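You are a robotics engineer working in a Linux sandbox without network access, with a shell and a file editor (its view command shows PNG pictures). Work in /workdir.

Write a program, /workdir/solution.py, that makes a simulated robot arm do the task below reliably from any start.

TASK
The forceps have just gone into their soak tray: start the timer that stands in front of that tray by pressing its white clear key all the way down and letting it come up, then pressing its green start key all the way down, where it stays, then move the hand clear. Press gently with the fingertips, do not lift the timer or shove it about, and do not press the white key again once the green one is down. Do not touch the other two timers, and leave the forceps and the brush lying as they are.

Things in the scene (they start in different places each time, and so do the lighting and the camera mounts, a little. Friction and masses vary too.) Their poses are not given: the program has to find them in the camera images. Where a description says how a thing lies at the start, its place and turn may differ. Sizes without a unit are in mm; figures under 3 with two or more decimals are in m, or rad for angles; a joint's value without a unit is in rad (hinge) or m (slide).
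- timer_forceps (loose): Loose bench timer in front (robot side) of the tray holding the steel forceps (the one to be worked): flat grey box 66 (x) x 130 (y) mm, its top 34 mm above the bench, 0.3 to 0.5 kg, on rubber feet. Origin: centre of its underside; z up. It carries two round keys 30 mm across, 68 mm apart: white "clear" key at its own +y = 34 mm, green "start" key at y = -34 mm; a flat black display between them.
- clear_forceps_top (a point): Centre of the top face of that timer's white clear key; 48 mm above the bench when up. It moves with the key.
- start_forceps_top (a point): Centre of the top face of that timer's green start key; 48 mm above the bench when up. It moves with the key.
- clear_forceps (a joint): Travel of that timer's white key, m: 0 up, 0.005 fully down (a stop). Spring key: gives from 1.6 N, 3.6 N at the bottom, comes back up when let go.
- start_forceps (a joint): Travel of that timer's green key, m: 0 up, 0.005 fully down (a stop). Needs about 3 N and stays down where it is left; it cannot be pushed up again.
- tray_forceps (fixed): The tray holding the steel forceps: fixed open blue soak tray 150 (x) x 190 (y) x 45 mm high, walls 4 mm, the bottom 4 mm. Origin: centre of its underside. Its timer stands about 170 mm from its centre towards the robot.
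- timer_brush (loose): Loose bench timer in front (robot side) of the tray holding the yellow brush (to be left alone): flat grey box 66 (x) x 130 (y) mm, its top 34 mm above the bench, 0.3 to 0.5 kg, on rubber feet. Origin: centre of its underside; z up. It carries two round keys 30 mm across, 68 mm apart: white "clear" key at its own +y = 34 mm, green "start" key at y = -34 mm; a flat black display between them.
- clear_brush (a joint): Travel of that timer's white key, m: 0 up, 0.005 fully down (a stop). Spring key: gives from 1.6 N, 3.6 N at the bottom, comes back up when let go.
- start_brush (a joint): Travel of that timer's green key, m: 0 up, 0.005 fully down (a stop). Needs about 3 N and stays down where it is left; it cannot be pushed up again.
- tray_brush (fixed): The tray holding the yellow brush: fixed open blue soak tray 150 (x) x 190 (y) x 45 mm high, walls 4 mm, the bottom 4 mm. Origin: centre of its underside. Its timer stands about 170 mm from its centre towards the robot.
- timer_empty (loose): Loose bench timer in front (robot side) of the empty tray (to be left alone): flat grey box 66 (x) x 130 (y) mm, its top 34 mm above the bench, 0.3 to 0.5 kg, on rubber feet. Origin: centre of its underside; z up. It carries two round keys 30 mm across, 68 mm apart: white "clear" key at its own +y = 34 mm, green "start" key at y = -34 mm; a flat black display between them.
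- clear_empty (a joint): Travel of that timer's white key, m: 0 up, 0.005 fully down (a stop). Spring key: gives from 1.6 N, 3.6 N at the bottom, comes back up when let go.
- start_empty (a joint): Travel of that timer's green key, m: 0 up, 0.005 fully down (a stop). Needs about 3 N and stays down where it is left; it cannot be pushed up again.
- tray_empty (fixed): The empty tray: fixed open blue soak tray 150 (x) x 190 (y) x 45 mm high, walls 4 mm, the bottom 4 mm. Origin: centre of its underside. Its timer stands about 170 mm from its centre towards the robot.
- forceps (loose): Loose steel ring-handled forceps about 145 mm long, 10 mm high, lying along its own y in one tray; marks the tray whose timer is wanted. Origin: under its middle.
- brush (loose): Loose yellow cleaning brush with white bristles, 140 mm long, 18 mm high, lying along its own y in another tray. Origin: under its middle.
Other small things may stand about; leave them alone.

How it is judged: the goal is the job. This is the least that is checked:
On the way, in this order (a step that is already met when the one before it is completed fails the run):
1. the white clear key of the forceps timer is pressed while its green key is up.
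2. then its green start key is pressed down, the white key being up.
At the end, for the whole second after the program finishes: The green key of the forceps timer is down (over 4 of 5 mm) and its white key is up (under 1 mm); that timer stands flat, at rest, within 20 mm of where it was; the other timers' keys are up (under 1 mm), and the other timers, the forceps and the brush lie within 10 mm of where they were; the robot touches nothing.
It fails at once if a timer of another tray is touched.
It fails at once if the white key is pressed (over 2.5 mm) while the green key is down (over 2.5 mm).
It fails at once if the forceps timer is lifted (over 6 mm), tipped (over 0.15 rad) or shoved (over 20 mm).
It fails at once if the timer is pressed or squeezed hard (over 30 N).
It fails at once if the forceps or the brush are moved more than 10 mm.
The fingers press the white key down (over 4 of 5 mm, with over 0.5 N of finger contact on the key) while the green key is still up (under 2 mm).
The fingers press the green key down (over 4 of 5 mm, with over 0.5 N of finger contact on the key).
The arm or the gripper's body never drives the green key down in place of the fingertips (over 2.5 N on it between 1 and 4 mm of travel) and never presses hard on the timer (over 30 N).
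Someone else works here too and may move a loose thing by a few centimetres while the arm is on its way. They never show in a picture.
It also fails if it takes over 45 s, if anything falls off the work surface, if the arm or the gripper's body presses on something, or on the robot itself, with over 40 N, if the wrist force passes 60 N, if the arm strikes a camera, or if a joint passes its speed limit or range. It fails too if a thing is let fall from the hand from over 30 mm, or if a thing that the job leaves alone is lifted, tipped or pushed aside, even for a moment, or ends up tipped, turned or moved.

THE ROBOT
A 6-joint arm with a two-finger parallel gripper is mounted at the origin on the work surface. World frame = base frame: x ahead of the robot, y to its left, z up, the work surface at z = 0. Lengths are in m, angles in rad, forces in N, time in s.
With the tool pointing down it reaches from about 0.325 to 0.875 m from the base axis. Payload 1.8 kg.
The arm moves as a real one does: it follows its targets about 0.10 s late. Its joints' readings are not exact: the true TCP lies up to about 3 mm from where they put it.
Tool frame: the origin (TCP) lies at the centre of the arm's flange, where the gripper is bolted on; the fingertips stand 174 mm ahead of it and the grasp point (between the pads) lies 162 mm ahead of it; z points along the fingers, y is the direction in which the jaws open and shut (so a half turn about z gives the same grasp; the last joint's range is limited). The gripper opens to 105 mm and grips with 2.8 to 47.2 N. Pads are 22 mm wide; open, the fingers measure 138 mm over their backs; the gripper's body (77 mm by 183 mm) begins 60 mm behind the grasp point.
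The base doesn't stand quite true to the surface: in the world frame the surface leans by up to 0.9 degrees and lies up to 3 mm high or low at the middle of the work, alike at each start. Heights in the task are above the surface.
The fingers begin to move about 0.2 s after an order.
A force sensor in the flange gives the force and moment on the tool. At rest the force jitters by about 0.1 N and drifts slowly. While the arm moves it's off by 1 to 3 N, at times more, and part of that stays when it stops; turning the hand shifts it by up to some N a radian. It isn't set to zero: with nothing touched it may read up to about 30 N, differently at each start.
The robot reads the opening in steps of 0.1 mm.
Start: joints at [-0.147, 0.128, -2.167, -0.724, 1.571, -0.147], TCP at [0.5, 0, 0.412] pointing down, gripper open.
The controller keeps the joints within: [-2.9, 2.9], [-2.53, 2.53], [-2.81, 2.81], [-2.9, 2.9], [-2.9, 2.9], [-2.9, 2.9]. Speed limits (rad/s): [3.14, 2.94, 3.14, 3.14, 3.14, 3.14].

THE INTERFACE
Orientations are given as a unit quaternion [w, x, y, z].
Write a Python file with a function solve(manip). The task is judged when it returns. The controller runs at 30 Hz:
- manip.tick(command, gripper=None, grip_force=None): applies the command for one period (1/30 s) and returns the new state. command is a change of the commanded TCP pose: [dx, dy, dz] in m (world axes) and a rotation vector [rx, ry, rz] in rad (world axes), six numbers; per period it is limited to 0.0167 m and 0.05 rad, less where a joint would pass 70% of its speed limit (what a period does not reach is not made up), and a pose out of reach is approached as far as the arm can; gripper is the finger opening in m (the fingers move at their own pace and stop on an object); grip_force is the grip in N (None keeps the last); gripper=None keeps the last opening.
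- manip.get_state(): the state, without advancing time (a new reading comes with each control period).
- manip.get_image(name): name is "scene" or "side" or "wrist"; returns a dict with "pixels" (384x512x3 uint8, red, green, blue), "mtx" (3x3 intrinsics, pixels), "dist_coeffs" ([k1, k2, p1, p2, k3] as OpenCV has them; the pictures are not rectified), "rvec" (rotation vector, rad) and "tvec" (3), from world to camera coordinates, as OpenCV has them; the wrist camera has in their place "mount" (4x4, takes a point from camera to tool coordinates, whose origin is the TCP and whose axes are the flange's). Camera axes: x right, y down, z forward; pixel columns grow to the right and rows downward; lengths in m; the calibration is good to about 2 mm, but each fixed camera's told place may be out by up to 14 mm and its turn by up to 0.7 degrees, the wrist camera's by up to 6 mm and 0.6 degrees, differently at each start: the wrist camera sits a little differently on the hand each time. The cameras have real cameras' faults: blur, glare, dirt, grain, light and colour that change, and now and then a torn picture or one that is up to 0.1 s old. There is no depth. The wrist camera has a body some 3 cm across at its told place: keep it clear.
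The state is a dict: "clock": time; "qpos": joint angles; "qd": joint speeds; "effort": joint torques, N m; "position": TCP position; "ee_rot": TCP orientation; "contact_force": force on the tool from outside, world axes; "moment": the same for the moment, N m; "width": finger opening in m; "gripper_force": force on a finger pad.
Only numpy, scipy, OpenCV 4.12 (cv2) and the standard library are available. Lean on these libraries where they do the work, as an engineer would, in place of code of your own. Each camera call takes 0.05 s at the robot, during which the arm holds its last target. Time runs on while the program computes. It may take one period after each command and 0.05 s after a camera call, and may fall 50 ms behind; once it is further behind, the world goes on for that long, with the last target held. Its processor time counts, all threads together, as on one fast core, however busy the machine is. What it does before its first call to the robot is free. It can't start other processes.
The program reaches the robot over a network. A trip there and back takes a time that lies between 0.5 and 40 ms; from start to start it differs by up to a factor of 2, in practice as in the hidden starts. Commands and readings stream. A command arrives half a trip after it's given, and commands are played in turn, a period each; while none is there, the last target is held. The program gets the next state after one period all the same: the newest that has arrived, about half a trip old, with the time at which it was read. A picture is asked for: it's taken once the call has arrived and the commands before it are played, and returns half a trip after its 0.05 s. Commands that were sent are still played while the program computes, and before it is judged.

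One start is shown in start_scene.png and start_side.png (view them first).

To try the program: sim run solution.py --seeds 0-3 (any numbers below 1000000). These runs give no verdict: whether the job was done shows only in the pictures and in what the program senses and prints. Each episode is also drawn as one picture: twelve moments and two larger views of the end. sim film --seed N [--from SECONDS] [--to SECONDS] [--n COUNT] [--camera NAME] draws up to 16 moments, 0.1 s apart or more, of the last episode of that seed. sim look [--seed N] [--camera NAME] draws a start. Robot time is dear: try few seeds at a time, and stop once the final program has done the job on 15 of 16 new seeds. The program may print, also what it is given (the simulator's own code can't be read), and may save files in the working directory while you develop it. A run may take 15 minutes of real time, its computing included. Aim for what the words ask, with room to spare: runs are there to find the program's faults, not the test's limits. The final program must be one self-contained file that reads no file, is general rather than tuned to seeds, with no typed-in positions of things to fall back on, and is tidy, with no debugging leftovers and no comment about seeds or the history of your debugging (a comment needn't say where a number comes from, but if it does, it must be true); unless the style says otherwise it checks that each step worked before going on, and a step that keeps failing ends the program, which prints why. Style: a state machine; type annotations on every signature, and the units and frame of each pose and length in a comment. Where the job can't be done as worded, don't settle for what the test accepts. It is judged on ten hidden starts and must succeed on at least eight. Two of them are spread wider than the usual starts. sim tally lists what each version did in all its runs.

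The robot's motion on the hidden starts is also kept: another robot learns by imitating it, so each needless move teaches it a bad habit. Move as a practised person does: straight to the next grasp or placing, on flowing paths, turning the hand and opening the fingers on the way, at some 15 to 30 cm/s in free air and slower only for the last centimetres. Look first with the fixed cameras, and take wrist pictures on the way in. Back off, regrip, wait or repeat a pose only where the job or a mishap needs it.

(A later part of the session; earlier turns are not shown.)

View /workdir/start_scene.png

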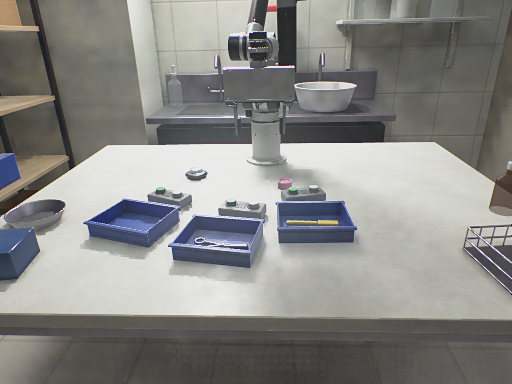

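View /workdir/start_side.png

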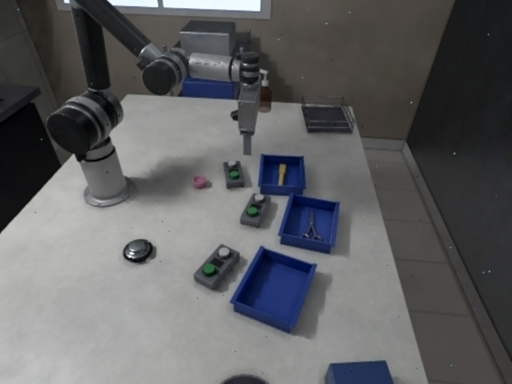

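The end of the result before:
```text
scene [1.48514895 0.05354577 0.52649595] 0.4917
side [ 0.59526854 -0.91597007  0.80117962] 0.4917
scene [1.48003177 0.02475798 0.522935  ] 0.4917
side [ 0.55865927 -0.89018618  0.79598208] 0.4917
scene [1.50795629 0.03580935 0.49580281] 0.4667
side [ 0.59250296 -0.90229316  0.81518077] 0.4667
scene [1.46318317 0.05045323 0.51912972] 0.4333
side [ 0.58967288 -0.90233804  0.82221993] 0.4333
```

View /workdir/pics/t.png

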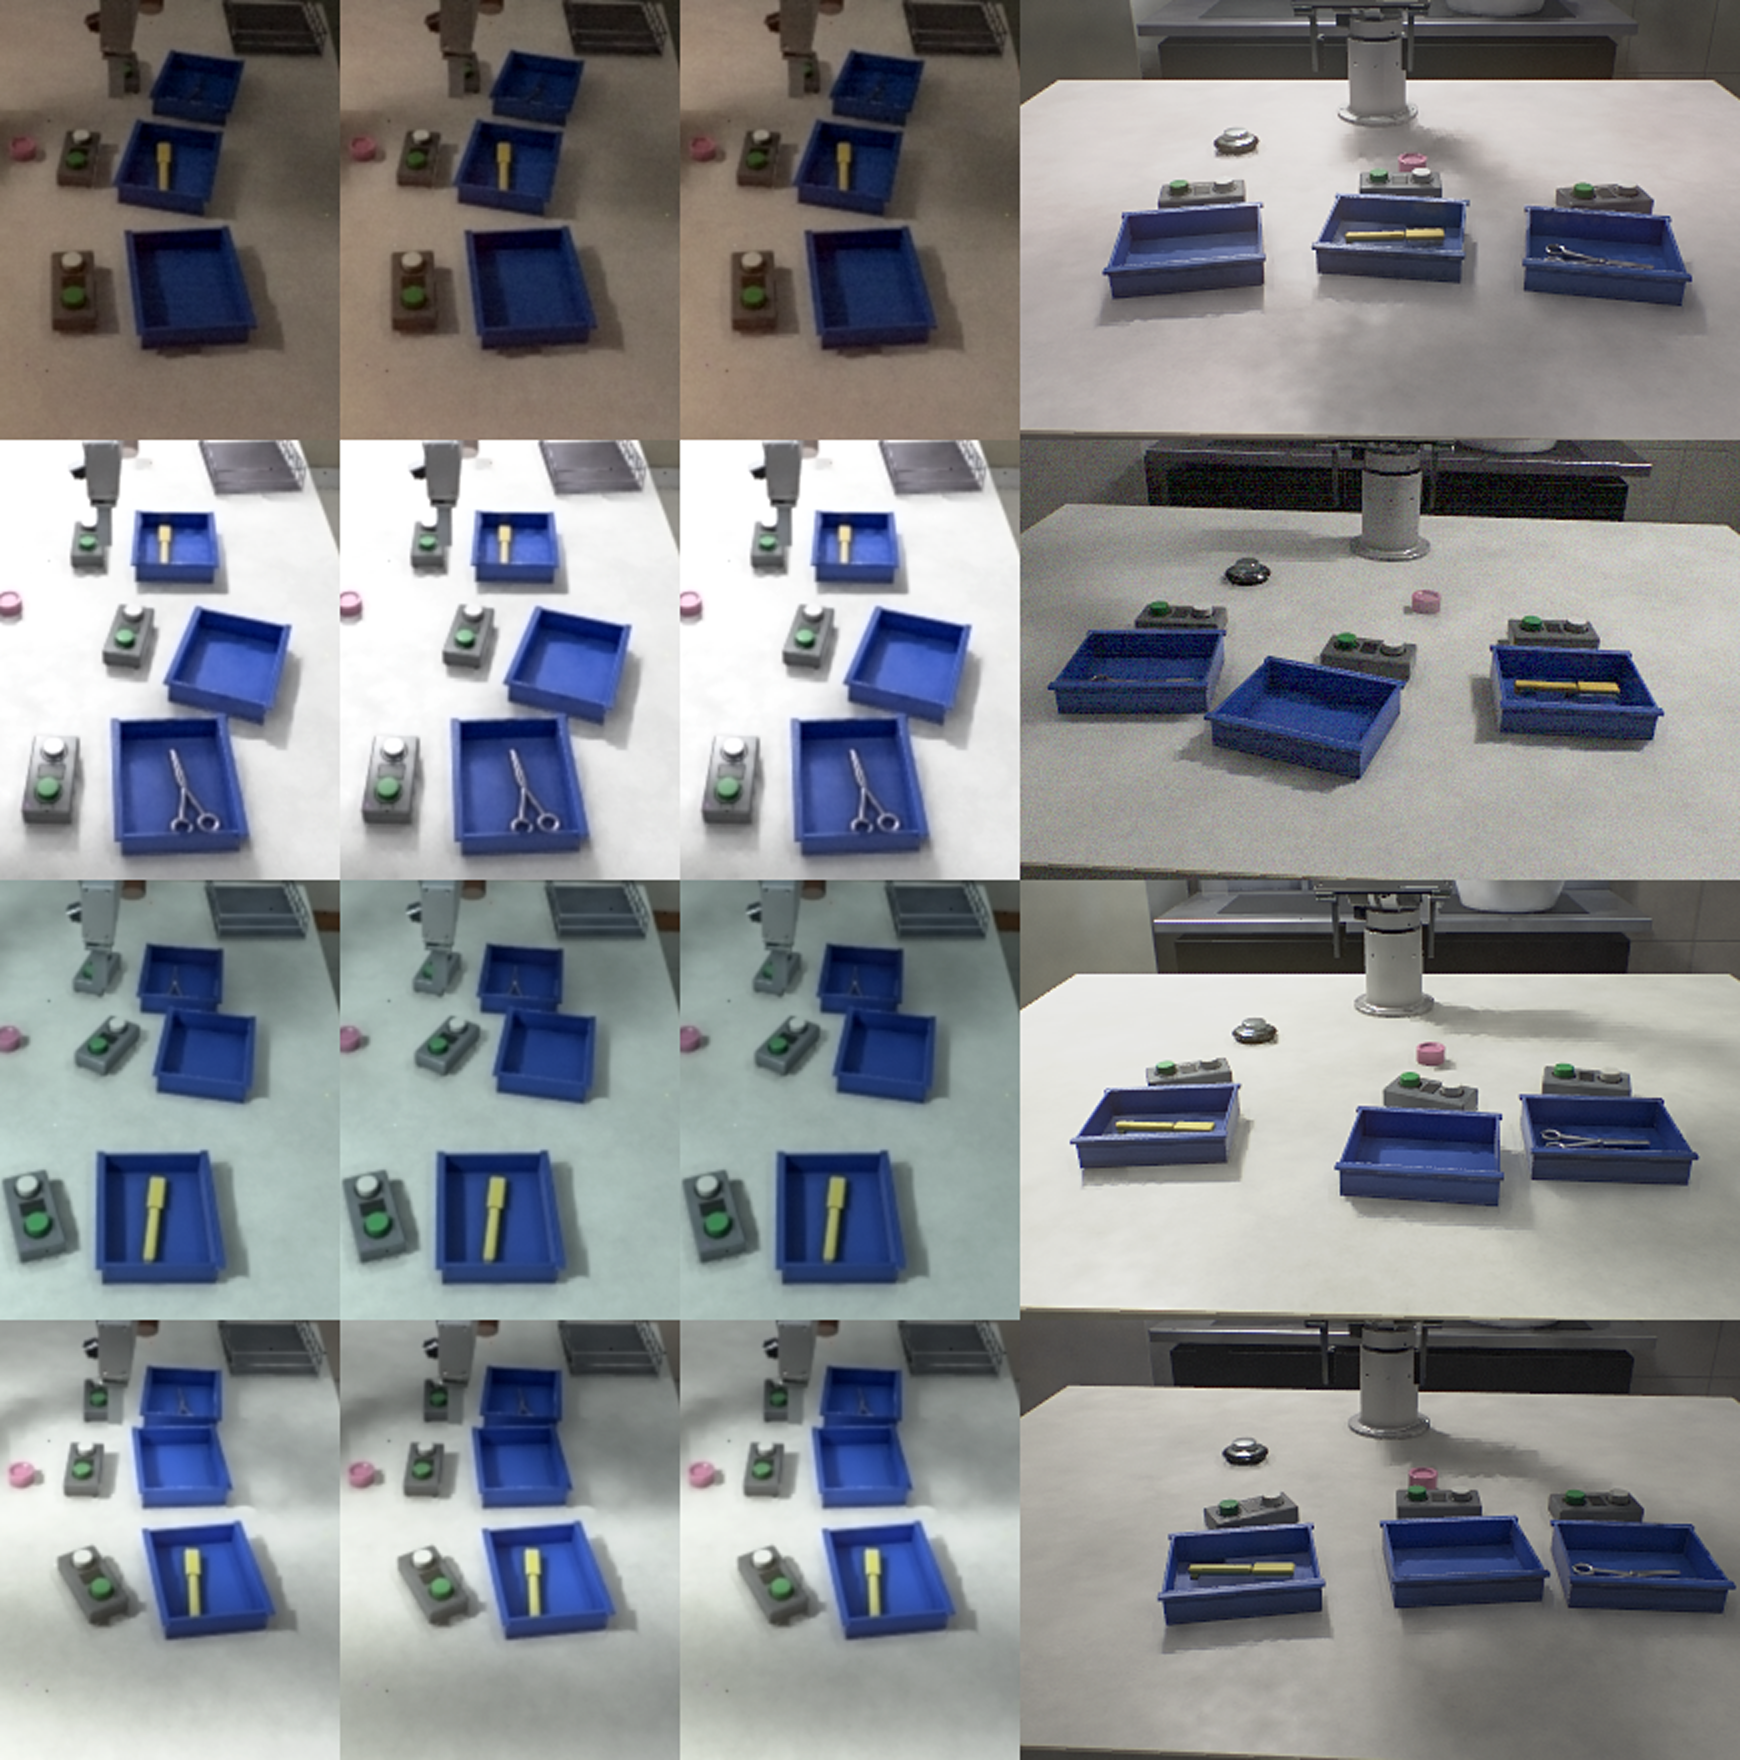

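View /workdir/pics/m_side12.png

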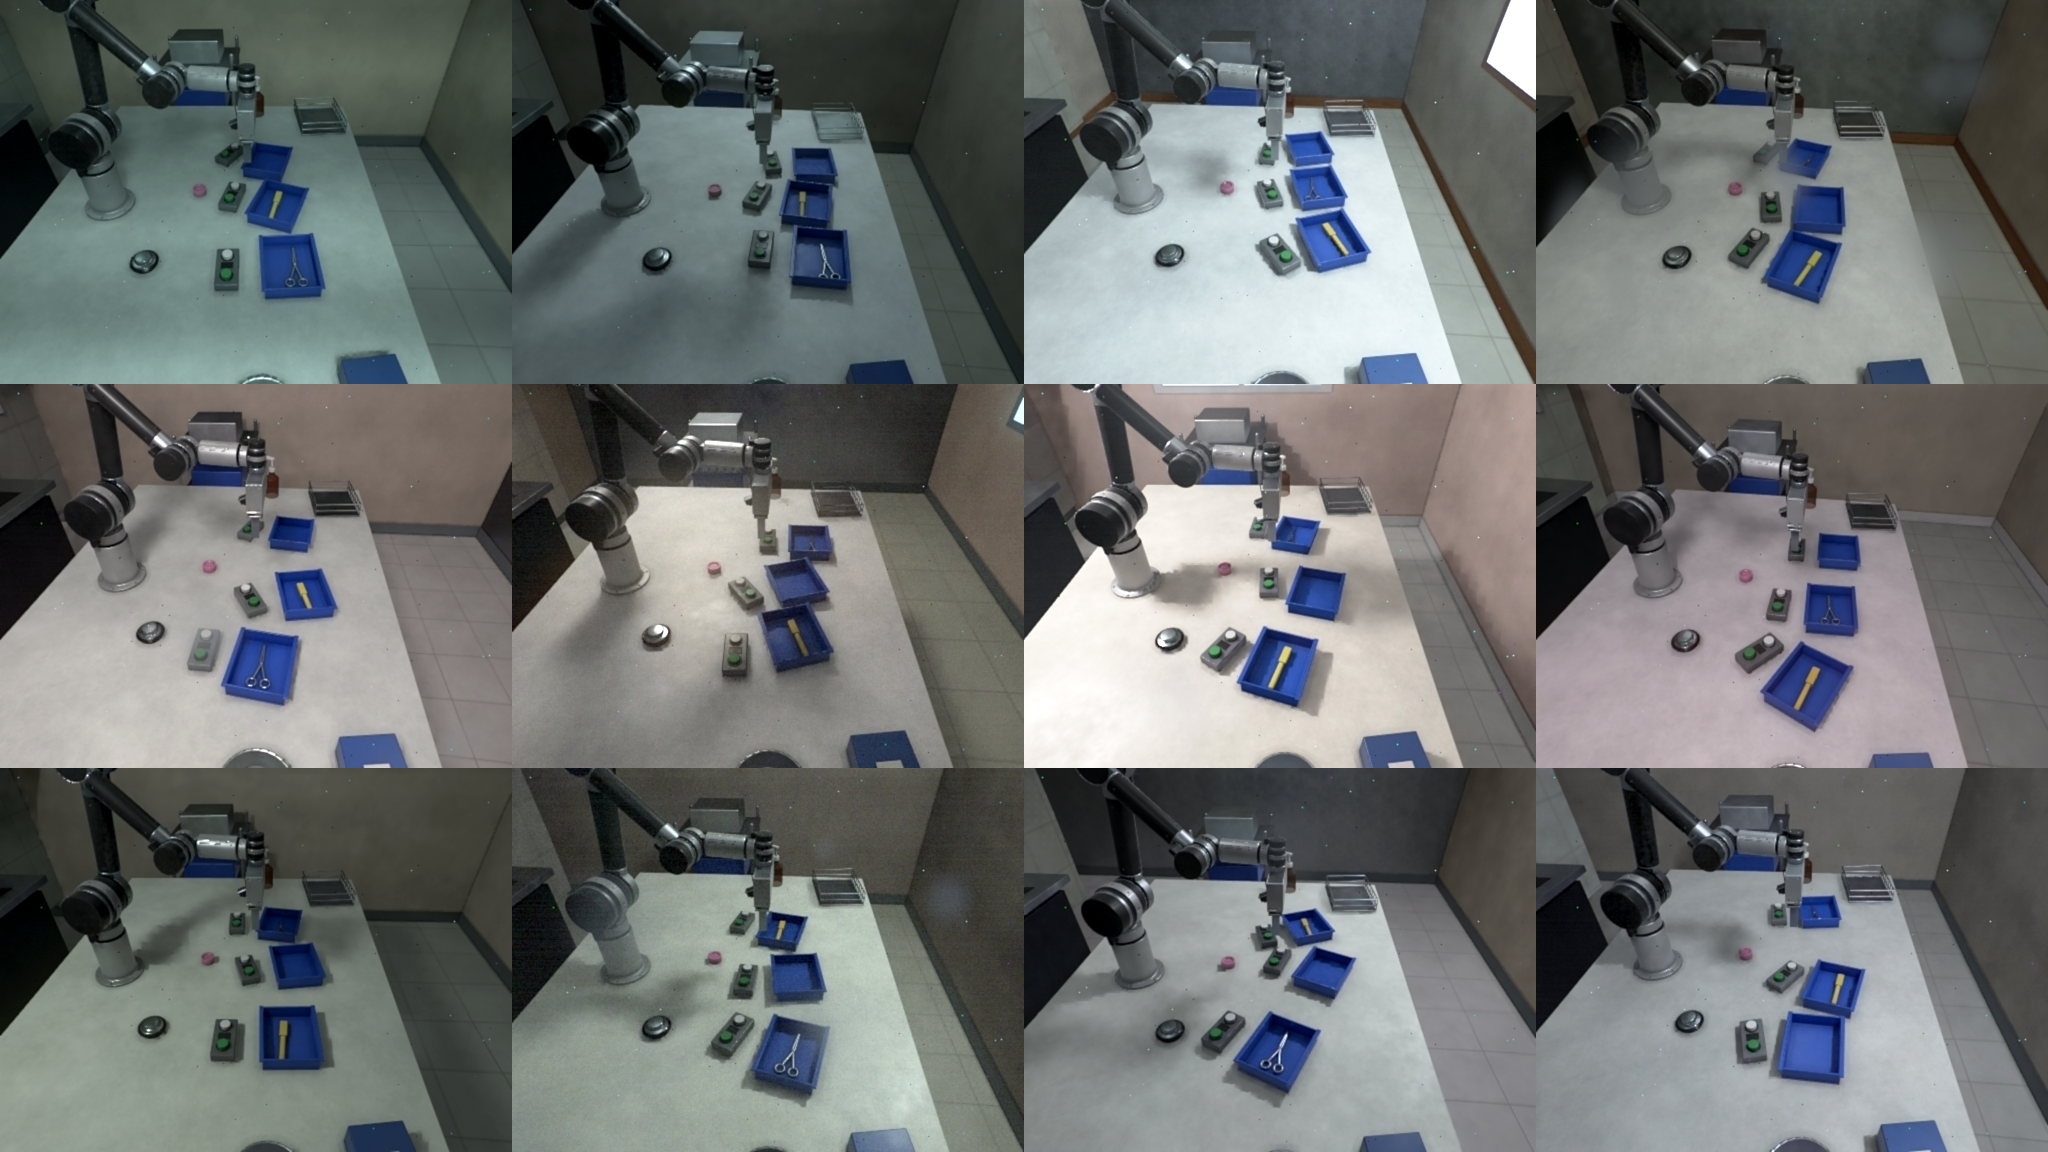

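```bash
cd /workdir; cat > per.py <<'E'
import cv2, numpy as np, pickle, time, glob
class View:
    def __init__(s, px, shot, T):
        s.K=np.asarray(shot['mtx'],float); s.D=np.asarray(shot['dist_coeffs'],float); s.T=T
        px=px.astype(np.float32)
        sm=px[px.shape[0]//3::6,::6].reshape(-1,3); b=sm.min(1)
        s.rgb=px/np.median(sm[b>=np.percentile(b,60)],axis=0)
    def plan(s,img,c,yaw,half,z,step):
        n=np.round(np.array(half)/step).astype(int)
        A=step*np.array([[np.cos(yaw),-np.sin(yaw)],[np.sin(yaw),np.cos(yaw)]])
        G=np.zeros((4,3)); G[:2,:2]=A; G[:,2]=[*(np.array(c)-A@n),z,1]
        m=cv2.initUndistortRectifyMap(s.K,s.D,np.linalg.inv(s.T[:3]@G),np.eye(3),tuple(int(v) for v in 2*n+1),cv2.CV_32FC1)
        return cv2.remap(img,*m,cv2.INTER_LINEAR)
def fixed(shots):
    T=np.eye(4); T[:3,:3]=cv2.Rodrigues(np.array(shots[0]['rvec']))[0]; T[:3,3]=np.ravel(shots[0]['tvec'])
    return View(np.median([s['pixels'] for s in shots],axis=0),shots[0],T)
C=np.array([.65,0]);H=np.array([.4,.65]);ST=.005
def trays(v):
    r,g,b=cv2.split(cv2.GaussianBlur(v.rgb,(0,0),.8))
    m=((b-np.maximum(r,g))/(b+.05)>.2).astype(np.uint8)
    from scipy import ndimage
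    m=ndimage.binary_fill_holes(m).astype(np.float32)
    f=np.minimum(v.plan(m,C,0,H,0,ST),v.plan(m,C,0,H,.045,ST))
    x,y=np.meshgrid(*[np.arange(-30,31)*ST]*2)
    yaws=np.radians(np.arange(-50,51,4)); S=[]
    for a in yaws:
        d=np.maximum(abs(x*np.cos(a)+y*np.sin(a))-.075,abs(y*np.cos(a)-x*np.sin(a))-.095)
        i=(d<0);o=(d>.003)&(d<.02)
        S.append(cv2.filter2D(f,-1,(i/i.sum()-.5*o/o.sum()).astype(np.float32),borderType=cv2.BORDER_CONSTANT))
    S=np.array(S);best=S.max(0);out=[]
    for k in range(5):
        _,sc,_,p=cv2.minMaxLoc(best)
        if sc<.4:break
        out.append((C-H+ST*np.array(p),yaws[S[:,p[1],p[0]].argmax()],sc)); cv2.circle(best,p,int(.16/ST),0,-1)
    return out
def greens(v):
    r,g,b=cv2.split(v.rgb)
    m=(g-np.maximum(r,b))/(g+.1)
    f=v.plan(m,C,0,H,.045,ST); f=cv2.GaussianBlur(f,(0,0),1.6)-cv2.GaussianBlur(f,(0,0),6)
    f=v.plan(np.maximum(m,0),C,0,H,.045,ST); f=cv2.GaussianBlur(f,(0,0),1.6)-cv2.GaussianBlur(f,(0,0),6)
    out=[]
    for k in range(4):
        _,sc,_,p=cv2.minMaxLoc(f); out.append((C-H+ST*np.array(p),sc)); cv2.circle(f,p,int(.06/ST),0,-1)
    return out
if __name__=='__main__':
    np.set_printoptions(precision=3,suppress=True)
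    rows=[]
    for s in range(12):
        d=pickle.load(open(f'data/s{s}.pkl','rb')); row=[]
        for n in('scene','side'):
            t0=time.time();v=fixed(d[n]);T=trays(v);G=greens(v)
            print(s,n,round(time.time()-t0,3),'tray',[round(t[2],2) for t in T],'green',[round(g[1],2) for g in G])
            for c,a,sc in sorted(T[:3],key=lambda t:t[0][1]):
                R=np.array([[np.cos(a),-np.sin(a)],[np.sin(a),np.cos(a)]])
                g=min(G[:3],key=lambda g:np.linalg.norm(g[0]-c-R@[-.17,-.034]))[0]
                print('    ',c,round(a,2),g,R.T@(g-c),g-c)
                row.append(np.clip(v.plan(v.rgb,c,a,(.1,.12),.045,.0015)*220,0,255).astype(np.uint8))
        rows.append(np.hstack(row))
    cv2.imwrite('pics/t.png',np.hstack([np.vstack(rows[:6]),np.vstack(rows[6:])])[...,::-1])
E
python3 per.py
```

View /workdir/pics/t.png

```text
0 scene 0.292 tray [0.92, 0.91, 0.9] green [0.19, 0.18, 0.16, 0.03]
     [ 0.58  -0.335] -0.31 [ 0.405 -0.305] [-0.176 -0.026] [-0.175  0.03 ]
     [0.6  0.02] -0.1 [ 0.41  -0.005] [-0.186 -0.045] [-0.19  -0.025]
     [0.55 0.36] 0.03 [0.37 0.33] [-0.181 -0.024] [-0.18 -0.03]
0 side 0.094 tray [0.93, 0.91, 0.91] green [0.15, 0.14, 0.13, 0.03]
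     [ 0.61 -0.32] -0.31 [ 0.445 -0.305] [-0.162 -0.037] [-0.165  0.015]
     [0.635 0.025] -0.1 [ 0.45 -0.02] [-0.179 -0.064] [-0.185 -0.045]
     [0.585 0.345] -0.03 [0.415 0.305] [-0.169 -0.046] [-0.17 -0.04]
1 scene 0.143 tray [0.94, 0.92, 0.88] green [0.18, 0.17, 0.13, 0.01]
     [ 0.62  -0.315] -0.03 [ 0.46 -0.36] [-0.158 -0.051] [-0.16  -0.045]
     [ 0.72 -0.1 ] -0.31 [ 0.55 -0.08] [-0.168 -0.034] [-0.17  0.02]
     [0.655 0.14 ] -0.03 [0.495 0.115] [-0.159 -0.031] [-0.16  -0.025]
1 side 0.136 tray [0.88, 0.88, 0.83] green [0.19, 0.19, 0.17, 0.02]
     [ 0.61 -0.33] -0.03 [ 0.44 -0.37] [-0.169 -0.046] [-0.17 -0.04]
     [ 0.71  -0.115] -0.38 [ 0.535 -0.1  ] [-0.168 -0.052] [-0.175  0.015]
     [0.65  0.125] -0.03 [0.485 0.095] [-0.164 -0.036] [-0.165 -0.03 ]
2 scene 0.15 tray [0.94, 0.91, 0.72] green [0.17, 0.15, 0.14, 0.01]
     [ 0.61  -0.305] -0.17 [ 0.445 -0.285] [-0.166 -0.009] [-0.165  0.02 ]
     [ 0.65 -0.05] -0.1 [ 0.485 -0.06 ] [-0.163 -0.027] [-0.165 -0.01 ]
     [0.545 0.335] 0.24 [0.415 0.27 ] [-0.142 -0.032] [-0.13  -0.065]
2 side 0.139 tray [0.96, 0.93, 0.93] green [0.21, 0.16, 0.12, 0.02]
     [ 0.615 -0.305] -0.24 [ 0.445 -0.295] [-0.167 -0.031] [-0.17  0.01]
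     [ 0.67 -0.05] -0.17 [ 0.495 -0.07 ] [-0.169 -0.05 ] [-0.175 -0.02 ]
     [0.575 0.335] 0.17 [0.42 0.26] [-0.166 -0.047] [-0.155 -0.075]
3 scene 0.143 tray [0.97, 0.97, 0.91] green [0.23, 0.22, 0.22, 0.01]
     [ 0.595 -0.325] -0.03 [ 0.44  -0.335] [-0.155 -0.015] [-0.155 -0.01 ]
     [ 0.625 -0.085] 0.03 [ 0.475 -0.11 ] [-0.151 -0.02 ] [-0.15  -0.025]
     [0.685 0.175] 0.1 [0.545 0.11 ] [-0.146 -0.05 ] [-0.14  -0.065]
3 side 0.131 tray [0.87, 0.86, 0.79] green [0.28, 0.28, 0.26, 0.04]
     [ 0.6  -0.32] -0.03 [ 0.42  -0.355] [-0.179 -0.041] [-0.18  -0.035]
     [ 0.63  -0.095] -0.03 [ 0.46  -0.135] [-0.169 -0.046] [-0.17 -0.04]
     [0.69  0.155] 0.1 [0.54  0.085] [-0.156 -0.054] [-0.15 -0.07]
4 scene 0.142 tray [0.95, 0.9] green [0.18, 0.12, 0.1, 0.01]
     [ 0.59  -0.245] 0.24 [ 0.43  -0.305] [-0.17 -0.02] [-0.16 -0.06]
     [0.595 0.32 ] -0.17 [0.44 0.33] [-0.154 -0.017] [-0.155  0.01 ]
4 side 0.142 tray [0.91, 0.86, 0.84] green [0.19, 0.19, 0.06, 0.03]
     [ 0.625 -0.23 ] 0.24 [ 0.465 -0.295] [-0.171 -0.024] [-0.16  -0.065]
     [0.58  0.045] -0.1 [0.415 0.015] [-0.161 -0.047] [-0.165 -0.03 ]
     [0.62  0.315] -0.17 [0.47 0.33] [-0.15  -0.011] [-0.15   0.015]
5 scene 0.148 tray [0.95, 0.93, 0.92] green [0.21, 0.18, 0.17, 0.04]
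     [ 0.585 -0.335] 0.1 [ 0.42  -0.365] [-0.167 -0.013] [-0.165 -0.03 ]
     [ 0.685 -0.09 ] -0.31 [ 0.51 -0.06] [-0.176 -0.026] [-0.175  0.03 ]
     [0.6  0.25] -0.03 [0.45 0.22] [-0.149 -0.035] [-0.15 -0.03]
5 side 0.131 tray [0.92, 0.89, 0.89] green [0.14, 0.13, 0.11, 0.02]
     [ 0.6   -0.315] 0.1 [ 0.435 -0.355] [-0.168 -0.023] [-0.165 -0.04 ]
     [ 0.695 -0.07 ] -0.31 [ 0.525 -0.055] [-0.166 -0.038] [-0.17   0.015]
     [0.61  0.265] 0.03 [0.44  0.225] [-0.171 -0.034] [-0.17 -0.04]
6 scene 0.13 tray [0.95, 0.66, 0.48] green [0.17, 0.11, 0.1, 0.01]
     [ 0.63 -0.29] 0.17 [ 0.465 -0.345] [-0.172 -0.026] [-0.165 -0.055]
     [ 0.595 -0.05 ] 0.24 [ 0.435 -0.125] [-0.173 -0.034] [-0.16  -0.075]
     [0.625 0.27 ] 0.24 [0.47 0.18] [-0.172 -0.05 ] [-0.155 -0.09 ]
6 side 0.123 tray [0.93, 0.85, 0.84] green [0.22, 0.2, 0.17, 0.03]
     [ 0.64  -0.265] 0.17 [ 0.47  -0.325] [-0.178 -0.03 ] [-0.17 -0.06]
     [ 0.61 -0.03] 0.24 [ 0.445 -0.115] [-0.181 -0.043] [-0.165 -0.085]
     [0.65  0.285] 0.31 [0.485 0.185] [-0.188 -0.044] [-0.165 -0.1  ]
7 scene 0.127 tray [0.95, 0.95, 0.94] green [0.22, 0.2, 0.18, 0.0]
     [ 0.605 -0.305] -0.45 [ 0.46 -0.26] [-0.15  -0.023] [-0.145  0.045]
     [ 0.59 -0.05] -0.1 [ 0.415 -0.065] [-0.172 -0.033] [-0.175 -0.015]
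     [0.54  0.325] 0.17 [0.365 0.26 ] [-0.184 -0.034] [-0.175 -0.065]
7 side 0.123 tray [0.89, 0.89, 0.86] green [0.19, 0.19, 0.18, 0.03]
     [ 0.62 -0.3 ] -0.45 [ 0.46  -0.265] [-0.159 -0.039] [-0.16   0.035]
     [ 0.605 -0.05 ] -0.1 [ 0.43  -0.075] [-0.171 -0.043] [-0.175 -0.025]
     [0.555 0.325] 0.17 [0.375 0.24 ] [-0.192 -0.052] [-0.18  -0.085]
8 scene 0.12 tray [0.96, 0.91, 0.85] green [0.22, 0.21, 0.11, 0.01]
     [ 0.615 -0.31 ] 0.1 [ 0.465 -0.345] [-0.153 -0.019] [-0.15  -0.035]
     [0.695 0.05 ] -0.1 [0.515 0.035] [-0.177 -0.034] [-0.18  -0.015]
     [0.655 0.285] -0.1 [0.49  0.265] [-0.162 -0.037] [-0.165 -0.02 ]
8 side 0.122 tray [0.91, 0.85, 0.84] green [0.2, 0.15, 0.07, 0.04]
     [ 0.605 -0.32 ] 0.1 [ 0.445 -0.365] [-0.164 -0.028] [-0.16  -0.045]
     [0.675 0.04 ] -0.1 [0.485 0.01 ] [-0.186 -0.05 ] [-0.19 -0.03]
     [0.63 0.26] -0.03 [0.44  0.245] [-0.189 -0.022] [-0.19  -0.015]
9 scene 0.111 tray [0.97, 0.95, 0.86] green [0.21, 0.19, 0.19, 0.01]
     [ 0.55 -0.27] 0.1 [ 0.415 -0.29 ] [-0.136 -0.006] [-0.135 -0.02 ]
     [0.675 0.03 ] -0.03 [0.515 0.015] [-0.159 -0.021] [-0.16  -0.015]
     [0.575 0.32 ] 0.1 [0.44  0.275] [-0.139 -0.031] [-0.135 -0.045]
9 side 0.112 tray [0.93, 0.92, 0.92] green [0.08, 0.06, 0.05, 0.02]
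     [ 0.555 -0.265] 0.1 [ 0.4   -0.305] [-0.158 -0.024] [-0.155 -0.04 ]
     [0.68 0.03] -0.03 [0.51  0.015] [-0.169 -0.021] [-0.17  -0.015]
     [0.59  0.325] 0.24 [0.43  0.275] [-0.167 -0.01 ] [-0.16 -0.05]
10 scene 0.115 tray [0.95, 0.94, 0.94] green [0.18, 0.16, 0.11, 0.02]
     [ 0.675 -0.11 ] 0.31 [ 0.52 -0.18] [-0.169 -0.019] [-0.155 -0.07 ]
     [0.59 0.09] 0.17 [0.435 0.01 ] [-0.167 -0.052] [-0.155 -0.08 ]
     [0.575 0.35 ] 0.45 [0.45 0.24] [-0.161 -0.044] [-0.125 -0.11 ]
10 side 0.112 tray [0.89, 0.87, 0.78] green [0.13, 0.06, 0.02, 0.02]
     [ 0.68 -0.09] 0.31 [ 0.515 -0.17 ] [-0.182 -0.025] [-0.165 -0.08 ]
     [0.595 0.11 ] 0.24 [0.425 0.03 ] [-0.184 -0.036] [-0.17 -0.08]
     [0.585 0.375] 0.45 [0.435 0.265] [-0.183 -0.033] [-0.15 -0.11]
11 scene 0.115 tray [0.97, 0.94, 0.94] green [0.18, 0.16, 0.11, 0.03]
     [ 0.635 -0.18 ] 0.24 [ 0.48  -0.235] [-0.164 -0.016] [-0.155 -0.055]
     [0.585 0.105] 0.1 [0.415 0.05 ] [-0.175 -0.037] [-0.17  -0.055]
     [0.585 0.34 ] -0.03 [0.42 0.29] [-0.163 -0.056] [-0.165 -0.05 ]
11 side 0.116 tray [0.93, 0.82, 0.79] green [0.19, 0.15, 0.13, 0.04]
     [ 0.66 -0.15] 0.24 [ 0.5  -0.22] [-0.172 -0.029] [-0.16 -0.07]
     [0.605 0.135] 0.17 [0.43 0.06] [-0.185 -0.043] [-0.175 -0.075]
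     [0.6   0.365] -0.03 [0.43  0.305] [-0.168 -0.066] [-0.17 -0.06]
Traceback (most recent call last):
  File "/workdir/per.py", line 59, in <module>
    cv2.imwrite('pics/t.png',np.hstack([np.vstack(rows[:6]),np.vstack(rows[6:])])[...,::-1])
                                        ~~~~~~~~~^^^^^^^^^^
ValueError: all the input array dimensions except for the concatenation axis must match exactly, but along dimension 1, the array at index 0 has size 810 and the array at index 4 has size 675
```

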